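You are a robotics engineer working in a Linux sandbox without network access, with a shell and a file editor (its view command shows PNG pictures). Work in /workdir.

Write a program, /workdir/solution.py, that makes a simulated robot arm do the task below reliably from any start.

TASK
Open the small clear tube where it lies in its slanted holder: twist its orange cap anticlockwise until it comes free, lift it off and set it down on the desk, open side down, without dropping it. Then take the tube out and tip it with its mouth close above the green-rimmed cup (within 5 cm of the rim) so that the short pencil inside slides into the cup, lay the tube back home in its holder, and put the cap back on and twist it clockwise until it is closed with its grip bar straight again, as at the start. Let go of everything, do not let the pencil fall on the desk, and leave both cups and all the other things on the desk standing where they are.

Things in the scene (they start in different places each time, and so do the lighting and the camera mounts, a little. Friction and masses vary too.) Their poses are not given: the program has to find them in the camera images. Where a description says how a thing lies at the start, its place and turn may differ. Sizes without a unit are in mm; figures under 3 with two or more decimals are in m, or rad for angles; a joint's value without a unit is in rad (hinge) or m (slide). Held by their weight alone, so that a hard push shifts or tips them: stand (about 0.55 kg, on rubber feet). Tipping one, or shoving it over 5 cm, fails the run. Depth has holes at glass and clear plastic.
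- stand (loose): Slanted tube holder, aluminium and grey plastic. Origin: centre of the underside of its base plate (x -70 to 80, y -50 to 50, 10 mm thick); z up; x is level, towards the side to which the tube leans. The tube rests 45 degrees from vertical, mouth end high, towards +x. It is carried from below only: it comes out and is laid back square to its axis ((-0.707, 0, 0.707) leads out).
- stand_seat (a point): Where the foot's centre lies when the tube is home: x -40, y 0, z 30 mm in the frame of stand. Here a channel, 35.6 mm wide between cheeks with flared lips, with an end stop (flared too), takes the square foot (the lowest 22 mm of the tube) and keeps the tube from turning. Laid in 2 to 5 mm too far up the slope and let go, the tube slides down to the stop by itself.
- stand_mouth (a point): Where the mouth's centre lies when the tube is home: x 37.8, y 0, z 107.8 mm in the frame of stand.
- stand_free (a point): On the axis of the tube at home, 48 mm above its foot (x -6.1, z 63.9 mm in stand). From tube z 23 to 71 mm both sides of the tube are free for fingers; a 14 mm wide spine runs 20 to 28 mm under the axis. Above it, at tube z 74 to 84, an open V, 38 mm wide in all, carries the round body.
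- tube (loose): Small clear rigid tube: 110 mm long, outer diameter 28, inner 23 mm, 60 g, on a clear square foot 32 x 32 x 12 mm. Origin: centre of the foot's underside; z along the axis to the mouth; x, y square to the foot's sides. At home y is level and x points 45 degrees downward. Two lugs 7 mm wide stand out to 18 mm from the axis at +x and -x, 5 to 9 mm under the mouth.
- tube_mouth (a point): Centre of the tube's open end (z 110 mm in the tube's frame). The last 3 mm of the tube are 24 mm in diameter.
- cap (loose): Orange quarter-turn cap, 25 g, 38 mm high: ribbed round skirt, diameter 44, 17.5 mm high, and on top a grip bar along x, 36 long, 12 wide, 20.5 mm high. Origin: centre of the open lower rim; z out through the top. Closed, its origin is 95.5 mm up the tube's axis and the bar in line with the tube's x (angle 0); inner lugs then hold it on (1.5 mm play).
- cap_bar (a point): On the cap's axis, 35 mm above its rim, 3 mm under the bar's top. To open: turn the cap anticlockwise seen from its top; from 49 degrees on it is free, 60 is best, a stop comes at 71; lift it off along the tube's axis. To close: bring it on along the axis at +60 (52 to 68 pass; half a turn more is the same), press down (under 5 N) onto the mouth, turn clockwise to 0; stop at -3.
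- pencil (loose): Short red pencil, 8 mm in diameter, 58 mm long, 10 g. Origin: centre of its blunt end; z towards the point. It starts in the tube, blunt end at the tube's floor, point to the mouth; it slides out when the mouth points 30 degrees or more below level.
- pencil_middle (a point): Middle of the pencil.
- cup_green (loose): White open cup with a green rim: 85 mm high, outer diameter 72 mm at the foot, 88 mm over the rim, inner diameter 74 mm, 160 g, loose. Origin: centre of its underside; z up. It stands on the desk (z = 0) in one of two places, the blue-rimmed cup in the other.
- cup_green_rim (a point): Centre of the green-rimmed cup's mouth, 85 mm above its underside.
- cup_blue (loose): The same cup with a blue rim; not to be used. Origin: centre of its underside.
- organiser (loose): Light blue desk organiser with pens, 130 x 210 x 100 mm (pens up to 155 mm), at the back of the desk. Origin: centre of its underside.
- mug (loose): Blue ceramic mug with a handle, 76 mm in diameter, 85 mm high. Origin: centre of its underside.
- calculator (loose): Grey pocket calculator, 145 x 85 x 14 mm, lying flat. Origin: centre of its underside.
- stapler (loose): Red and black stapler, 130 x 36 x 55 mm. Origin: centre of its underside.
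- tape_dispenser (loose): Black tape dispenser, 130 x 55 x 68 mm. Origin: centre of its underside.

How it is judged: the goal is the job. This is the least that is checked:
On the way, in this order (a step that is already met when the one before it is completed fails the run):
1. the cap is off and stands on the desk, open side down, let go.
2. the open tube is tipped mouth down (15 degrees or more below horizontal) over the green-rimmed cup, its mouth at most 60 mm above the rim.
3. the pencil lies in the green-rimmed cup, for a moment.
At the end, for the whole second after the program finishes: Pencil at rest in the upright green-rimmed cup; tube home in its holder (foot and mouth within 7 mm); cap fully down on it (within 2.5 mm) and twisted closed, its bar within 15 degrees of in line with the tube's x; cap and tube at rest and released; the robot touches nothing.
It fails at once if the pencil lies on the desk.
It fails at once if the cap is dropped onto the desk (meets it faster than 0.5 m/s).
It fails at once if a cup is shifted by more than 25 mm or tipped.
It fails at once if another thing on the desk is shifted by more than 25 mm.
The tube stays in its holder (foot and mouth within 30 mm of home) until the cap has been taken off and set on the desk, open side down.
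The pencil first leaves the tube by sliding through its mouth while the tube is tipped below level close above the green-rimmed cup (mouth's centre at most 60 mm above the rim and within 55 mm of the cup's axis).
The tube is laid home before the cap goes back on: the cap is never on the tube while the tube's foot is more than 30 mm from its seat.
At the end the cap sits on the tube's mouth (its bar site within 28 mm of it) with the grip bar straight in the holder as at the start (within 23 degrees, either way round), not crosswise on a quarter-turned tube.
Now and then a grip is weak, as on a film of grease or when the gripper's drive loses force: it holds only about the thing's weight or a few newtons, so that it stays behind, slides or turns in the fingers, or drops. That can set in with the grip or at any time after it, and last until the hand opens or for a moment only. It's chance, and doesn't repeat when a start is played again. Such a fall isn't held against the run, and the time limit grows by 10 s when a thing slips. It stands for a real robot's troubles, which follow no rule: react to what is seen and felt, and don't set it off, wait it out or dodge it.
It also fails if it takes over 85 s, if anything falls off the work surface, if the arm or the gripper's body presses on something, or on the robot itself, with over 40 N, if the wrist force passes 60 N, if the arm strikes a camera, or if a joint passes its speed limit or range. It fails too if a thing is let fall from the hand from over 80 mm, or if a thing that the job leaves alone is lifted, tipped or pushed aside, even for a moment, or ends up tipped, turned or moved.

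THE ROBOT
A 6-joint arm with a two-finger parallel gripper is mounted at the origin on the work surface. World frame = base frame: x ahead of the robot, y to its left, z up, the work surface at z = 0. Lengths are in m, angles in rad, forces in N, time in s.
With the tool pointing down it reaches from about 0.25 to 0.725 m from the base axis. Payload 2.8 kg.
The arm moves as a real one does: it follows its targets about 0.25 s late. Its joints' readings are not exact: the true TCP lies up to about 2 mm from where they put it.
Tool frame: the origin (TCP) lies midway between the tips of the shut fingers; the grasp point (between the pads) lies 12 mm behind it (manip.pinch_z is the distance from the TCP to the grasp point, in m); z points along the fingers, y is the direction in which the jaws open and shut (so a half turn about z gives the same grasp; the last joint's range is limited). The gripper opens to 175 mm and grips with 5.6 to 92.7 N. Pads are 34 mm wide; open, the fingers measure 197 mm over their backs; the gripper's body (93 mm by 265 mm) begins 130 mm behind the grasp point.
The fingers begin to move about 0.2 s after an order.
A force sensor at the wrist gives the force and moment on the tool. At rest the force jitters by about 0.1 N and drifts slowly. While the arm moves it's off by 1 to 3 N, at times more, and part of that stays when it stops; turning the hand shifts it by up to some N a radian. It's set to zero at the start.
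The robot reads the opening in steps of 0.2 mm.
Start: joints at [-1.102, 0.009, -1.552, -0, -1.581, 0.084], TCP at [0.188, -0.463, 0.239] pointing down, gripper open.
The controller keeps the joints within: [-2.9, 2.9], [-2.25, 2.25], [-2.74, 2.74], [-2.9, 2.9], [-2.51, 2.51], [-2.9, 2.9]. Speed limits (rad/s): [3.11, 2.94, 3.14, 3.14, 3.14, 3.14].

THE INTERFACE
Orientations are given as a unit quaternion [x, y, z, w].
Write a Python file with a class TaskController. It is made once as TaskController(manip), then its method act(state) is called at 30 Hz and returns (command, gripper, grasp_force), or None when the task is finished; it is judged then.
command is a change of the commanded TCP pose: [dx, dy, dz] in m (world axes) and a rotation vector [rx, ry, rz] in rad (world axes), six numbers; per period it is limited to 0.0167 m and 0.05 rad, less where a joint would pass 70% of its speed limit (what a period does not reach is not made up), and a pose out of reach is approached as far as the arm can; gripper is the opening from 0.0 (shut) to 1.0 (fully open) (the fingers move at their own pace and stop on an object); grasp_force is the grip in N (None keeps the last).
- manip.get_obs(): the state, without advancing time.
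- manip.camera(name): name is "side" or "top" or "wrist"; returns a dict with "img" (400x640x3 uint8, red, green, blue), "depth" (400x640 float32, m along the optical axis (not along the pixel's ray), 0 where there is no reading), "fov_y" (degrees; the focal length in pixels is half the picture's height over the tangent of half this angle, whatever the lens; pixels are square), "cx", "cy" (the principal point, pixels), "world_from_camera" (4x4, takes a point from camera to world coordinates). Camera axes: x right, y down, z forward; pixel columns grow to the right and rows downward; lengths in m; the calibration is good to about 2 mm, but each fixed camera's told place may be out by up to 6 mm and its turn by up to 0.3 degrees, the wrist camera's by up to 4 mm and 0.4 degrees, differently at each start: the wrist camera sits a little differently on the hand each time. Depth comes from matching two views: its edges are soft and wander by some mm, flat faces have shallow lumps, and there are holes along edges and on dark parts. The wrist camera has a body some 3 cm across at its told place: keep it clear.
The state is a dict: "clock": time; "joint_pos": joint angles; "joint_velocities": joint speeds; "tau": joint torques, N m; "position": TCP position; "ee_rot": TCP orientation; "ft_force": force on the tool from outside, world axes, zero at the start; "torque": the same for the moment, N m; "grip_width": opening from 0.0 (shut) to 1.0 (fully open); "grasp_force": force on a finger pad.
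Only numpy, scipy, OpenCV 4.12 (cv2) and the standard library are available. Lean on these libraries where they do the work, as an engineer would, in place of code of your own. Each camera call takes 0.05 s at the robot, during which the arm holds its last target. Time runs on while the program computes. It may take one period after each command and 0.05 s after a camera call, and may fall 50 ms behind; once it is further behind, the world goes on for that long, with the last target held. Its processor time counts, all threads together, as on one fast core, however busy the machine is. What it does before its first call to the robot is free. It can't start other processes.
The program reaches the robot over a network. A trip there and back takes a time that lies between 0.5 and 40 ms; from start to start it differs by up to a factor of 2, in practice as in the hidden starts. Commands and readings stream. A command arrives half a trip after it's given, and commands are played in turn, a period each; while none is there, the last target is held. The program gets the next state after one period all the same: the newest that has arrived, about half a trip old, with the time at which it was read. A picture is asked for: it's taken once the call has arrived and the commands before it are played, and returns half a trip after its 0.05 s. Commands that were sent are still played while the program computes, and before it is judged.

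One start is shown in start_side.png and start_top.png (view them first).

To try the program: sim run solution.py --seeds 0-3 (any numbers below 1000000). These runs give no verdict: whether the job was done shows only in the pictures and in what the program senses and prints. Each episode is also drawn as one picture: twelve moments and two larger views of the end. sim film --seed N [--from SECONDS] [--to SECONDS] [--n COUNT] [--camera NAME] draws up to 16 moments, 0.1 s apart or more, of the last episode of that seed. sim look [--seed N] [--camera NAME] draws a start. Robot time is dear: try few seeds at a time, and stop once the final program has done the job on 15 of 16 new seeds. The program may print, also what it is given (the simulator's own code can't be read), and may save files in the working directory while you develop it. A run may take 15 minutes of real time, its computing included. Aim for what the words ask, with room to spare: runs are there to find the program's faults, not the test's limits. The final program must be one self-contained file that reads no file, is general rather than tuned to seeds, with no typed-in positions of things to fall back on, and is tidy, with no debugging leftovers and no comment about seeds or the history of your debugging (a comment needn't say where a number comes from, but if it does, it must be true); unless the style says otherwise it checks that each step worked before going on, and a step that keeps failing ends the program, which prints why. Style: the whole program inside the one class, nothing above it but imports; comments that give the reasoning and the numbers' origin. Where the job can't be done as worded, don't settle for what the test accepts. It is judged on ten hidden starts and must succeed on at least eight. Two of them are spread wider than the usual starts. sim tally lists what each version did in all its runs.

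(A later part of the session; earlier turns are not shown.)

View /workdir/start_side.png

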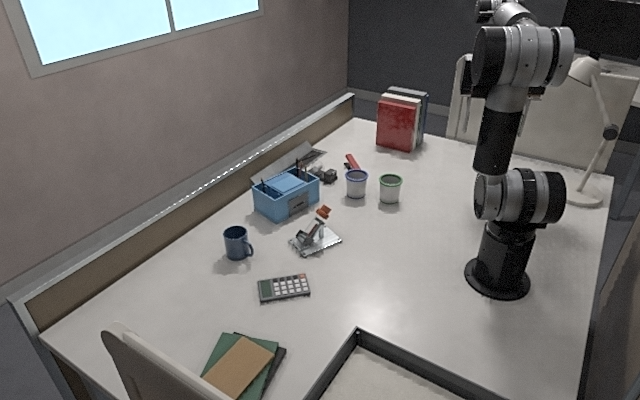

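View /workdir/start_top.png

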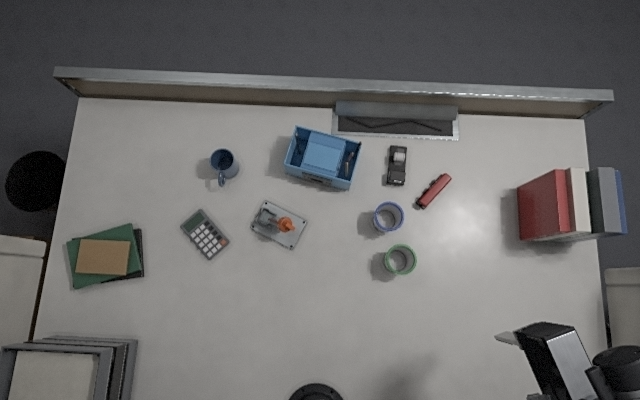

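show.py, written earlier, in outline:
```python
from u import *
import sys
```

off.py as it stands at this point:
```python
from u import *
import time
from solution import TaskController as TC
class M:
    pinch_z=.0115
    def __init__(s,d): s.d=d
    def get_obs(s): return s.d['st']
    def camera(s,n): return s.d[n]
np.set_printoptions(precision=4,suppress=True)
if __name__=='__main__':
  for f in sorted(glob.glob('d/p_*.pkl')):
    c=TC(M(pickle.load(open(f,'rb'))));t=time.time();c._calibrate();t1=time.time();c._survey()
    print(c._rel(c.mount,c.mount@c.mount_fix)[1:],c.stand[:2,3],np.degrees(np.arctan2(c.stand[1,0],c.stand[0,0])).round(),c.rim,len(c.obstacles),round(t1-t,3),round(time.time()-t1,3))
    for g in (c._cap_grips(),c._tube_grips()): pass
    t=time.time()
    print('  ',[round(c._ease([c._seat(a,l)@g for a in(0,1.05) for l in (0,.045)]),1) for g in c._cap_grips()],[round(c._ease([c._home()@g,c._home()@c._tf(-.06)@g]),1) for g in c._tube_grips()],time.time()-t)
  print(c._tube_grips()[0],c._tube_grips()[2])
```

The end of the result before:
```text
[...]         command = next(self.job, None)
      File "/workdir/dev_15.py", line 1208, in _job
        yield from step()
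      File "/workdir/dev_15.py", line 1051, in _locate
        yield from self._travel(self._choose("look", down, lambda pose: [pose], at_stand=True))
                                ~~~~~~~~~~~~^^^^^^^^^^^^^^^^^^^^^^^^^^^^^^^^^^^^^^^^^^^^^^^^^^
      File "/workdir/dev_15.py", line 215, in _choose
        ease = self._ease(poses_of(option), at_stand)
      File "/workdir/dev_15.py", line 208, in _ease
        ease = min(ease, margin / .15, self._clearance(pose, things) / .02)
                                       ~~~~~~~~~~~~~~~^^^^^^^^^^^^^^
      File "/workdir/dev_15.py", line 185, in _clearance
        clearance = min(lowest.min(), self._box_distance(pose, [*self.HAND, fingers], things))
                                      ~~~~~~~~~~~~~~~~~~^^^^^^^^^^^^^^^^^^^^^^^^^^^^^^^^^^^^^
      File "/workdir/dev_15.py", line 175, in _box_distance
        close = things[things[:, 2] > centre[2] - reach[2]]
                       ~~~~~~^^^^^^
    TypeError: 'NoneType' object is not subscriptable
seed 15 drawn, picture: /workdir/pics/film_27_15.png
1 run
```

```bash
cd /workdir; wc -l solution.py; ls -la d | tail -5; df -h . | tail -1; sim look --seed 15 --camera top; sim film --seed 13 --from 11 --to 36 --n 16 --camera wrist; cat > t8.py <<'E'
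from show import *
from off import *
log,views,at=load('481496');v=views[1][2];c=TC(M({'st':log[0][0]}))
m=c._hue_mask(v,45,88,35);im=v['img'][...,::-1].copy();im2=im.copy();im2[m]=(0,255,0);cv2.imwrite('a.png',np.vstack([im,im2]))
P=c._points(v,m);h=P[(P[:,2]>.05)&(P[:,2]<.11)];print(len(h),np.median(h,0),np.histogram(h[:,1],10))
E
python3 t8.py
```

View /workdir/a.png

```text
1216 solution.py
-rw-r--r-- 1 agent agent 43787803 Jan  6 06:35 r_17992171242699.pkl
-rw-r--r-- 1 agent agent 67108864 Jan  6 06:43 r_17992175479110.pkl
-rw-r--r-- 1 agent agent 50428478 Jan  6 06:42 r_17992175479760.pkl
-rw-r--r-- 1 agent agent  8455993 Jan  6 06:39 r_17992175481496.pkl
-rw-r--r-- 1 agent agent 67108864 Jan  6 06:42 r_17992175482559.pkl
/dev/vda        252G  3.2G   79G   4% /
picture: /workdir/pics/look_1.png
picture: /workdir/pics/part_2_13.png
0 [nan nan nan] (array([0, 0, 0, 0, 0, 0, 0, 0, 0, 0]), array([0. , 0.1, 0.2, 0.3, 0.4, 0.5, 0.6, 0.7, 0.8, 0.9, 1. ]))
numpy/_core/fromnumeric.py:3860: RuntimeWarning: Mean of empty slice.
  return _methods._mean(a, axis=axis, dtype=dtype,
numpy/_core/_methods.py:136: RuntimeWarning: invalid value encountered in divide
  ret = um.true_divide(
```

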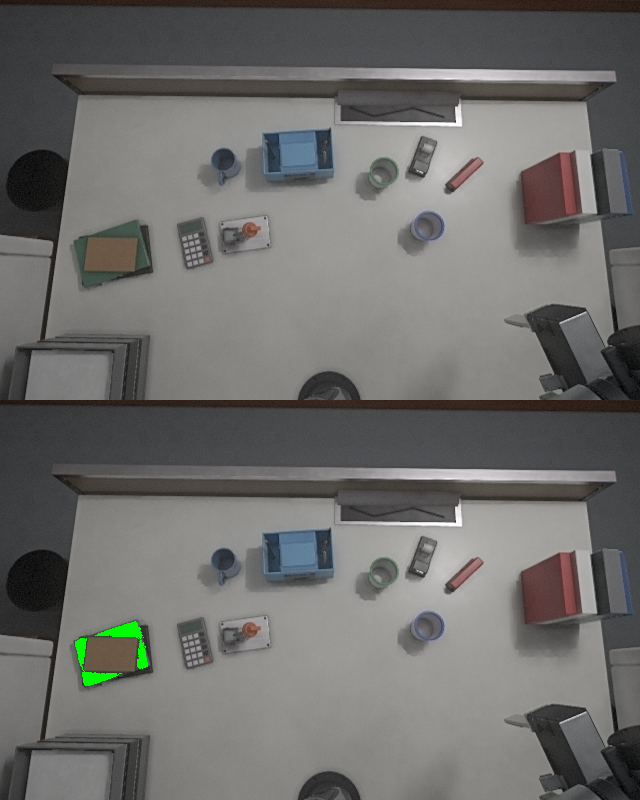

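View /workdir/pics/part_2_13.png

```bash
cd /workdir; rm d/r_17992175479110.pkl d/r_17992175482559.pkl; grep -n "    def " solution.py | awk '{print $3}' | cut -d'(' -f1 | sort | uniq -d; cat > t8.py <<'E'
from show import *
from off import *
for f in sorted(glob.glob('d/r_*')):
  log,views,at=pickle.load(open(f,'rb'));v=views[1][2];c=TC(M({'st':log[0][0]}))
  im=cv2.GaussianBlur(np.float32(v['img']),(3,3),.6);r,g,b=cv2.split(im);G=g-np.maximum(r,b);G2=g-(r+b)/2
  P=v['pose'][:3,3]+c._rays(v,c.pixels)*v['depth'][...,None];hi=(P[...,2]>.045)&(P[...,2]<.11)&(abs(P[...,1])<.5)&(P[...,0]>.3)&(P[...,0]<.8)
  desk=(abs(P[...,2])<.012)&(abs(P[...,1])<.4);bg=np.median(im[desk],0);n=im/bg*bg.mean();G=n[...,1]-np.maximum(n[...,0],n[...,2])
  h=cv2.cvtColor(np.uint8(im),cv2.COLOR_RGB2HSV);bl=c._blobs(c._hue_mask(v,92,110,50),600)[0]
  print(f[-11:],bg.round(),np.percentile(G[desk],[50,99.9]).round(1),np.sort(G[hi])[[-10,-60,-120,-200,-300]].round(1),bl.sum(),np.percentile(h[bl][:,1],[10,50]),c._blobs(c._hue_mask(v,92,110,80),100)[0].sum())
E
python3 t8.py
```

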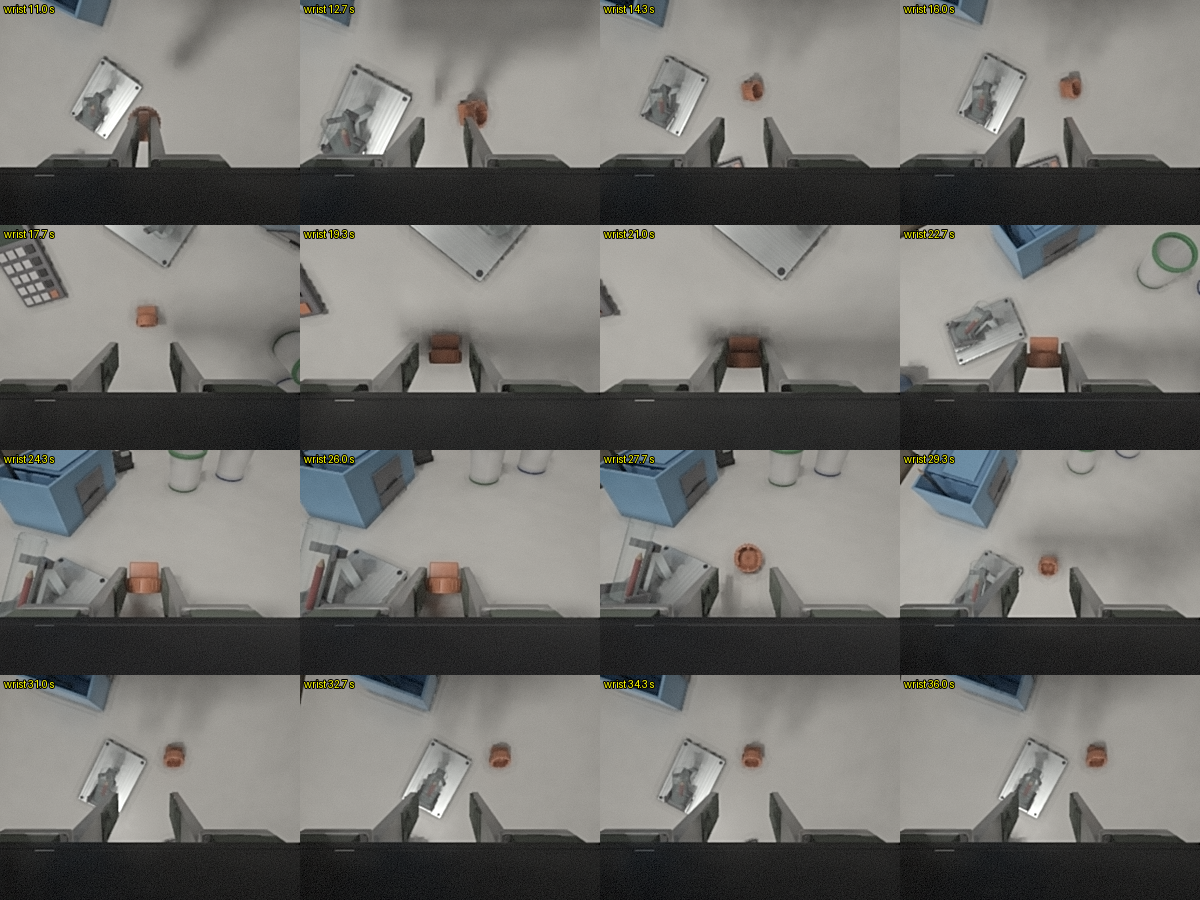

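```text
errors
5610689.pkl [147. 146. 144.] [-0.3  4.8] [16.  14.4 12.5  6.1 -6.3] 3310 [ 68. 111.] 2751
6413254.pkl [139. 137. 136.] [-0.2  2.4] [14.3 13.  11.7  8.1  1.9] 3161 [ 73. 109.] 2734
6413255.pkl [155. 154. 152.] [-0.1  4. ] [14.9 13.5 11.8  6.4 -8.4] 3177 [ 70. 108.] 2625
7671627.pkl [148. 147. 145.] [-0.3  5.5] [16.5 15.3 13.7 10.9  5.8] 3148 [ 70. 108.] 2585
9225068.pkl [142. 142. 141.] [-0.2  3. ] [11.7  9.8  8.2  2.2 -5.2] 3246 [ 68. 102.] 2605
9226630.pkl [135. 135. 135.] [-0.2  3.8] [14.9 13.8 12.5  8.8 -4.5] 3210 [ 69. 111.] 2649
9228662.pkl [147. 147. 146.] [-0.2  2.7] [18.4 16.5 15.  10.7  3.2] 3264 [ 77. 100.] 2881
9230401.pkl [145. 143. 142.] [-0.4  2.2] [17.7 15.7 14.6 12.4  3. ] 3308 [ 72. 101.] 2810
1135232.pkl [145. 143. 140.] [-0.2  3.2] [17.7 16.4 15.4 12.6 -0.5] 3031 [ 70. 109.] 2567
1171377.pkl [142. 142. 141.] [-0.3  2.9] [12.7 11.5 10.   5.4 -3.8] 3113 [ 65. 103.] 2511
1232728.pkl [156. 155. 151.] [-0.3  2.2] [19.2 16.2 14.4 12.1  8.6] 3215 [ 70. 104.] 2644
1242699.pkl [144. 144. 143.] [-0.2  6.6] [16.9 15.1 12.  -3.9 -9. ] 3196 [ 68. 112.] 2679
5479760.pkl [142. 142. 141.] [-0.3  2.9] [12.7 11.5 10.   5.4 -3.8] 3113 [ 65. 103.] 2511
5481496.pkl [145. 144. 141.] [-0.2  1.3] [10.2  9.3  8.   3.3 -1.7] 2970 [64. 92.] 2179
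```

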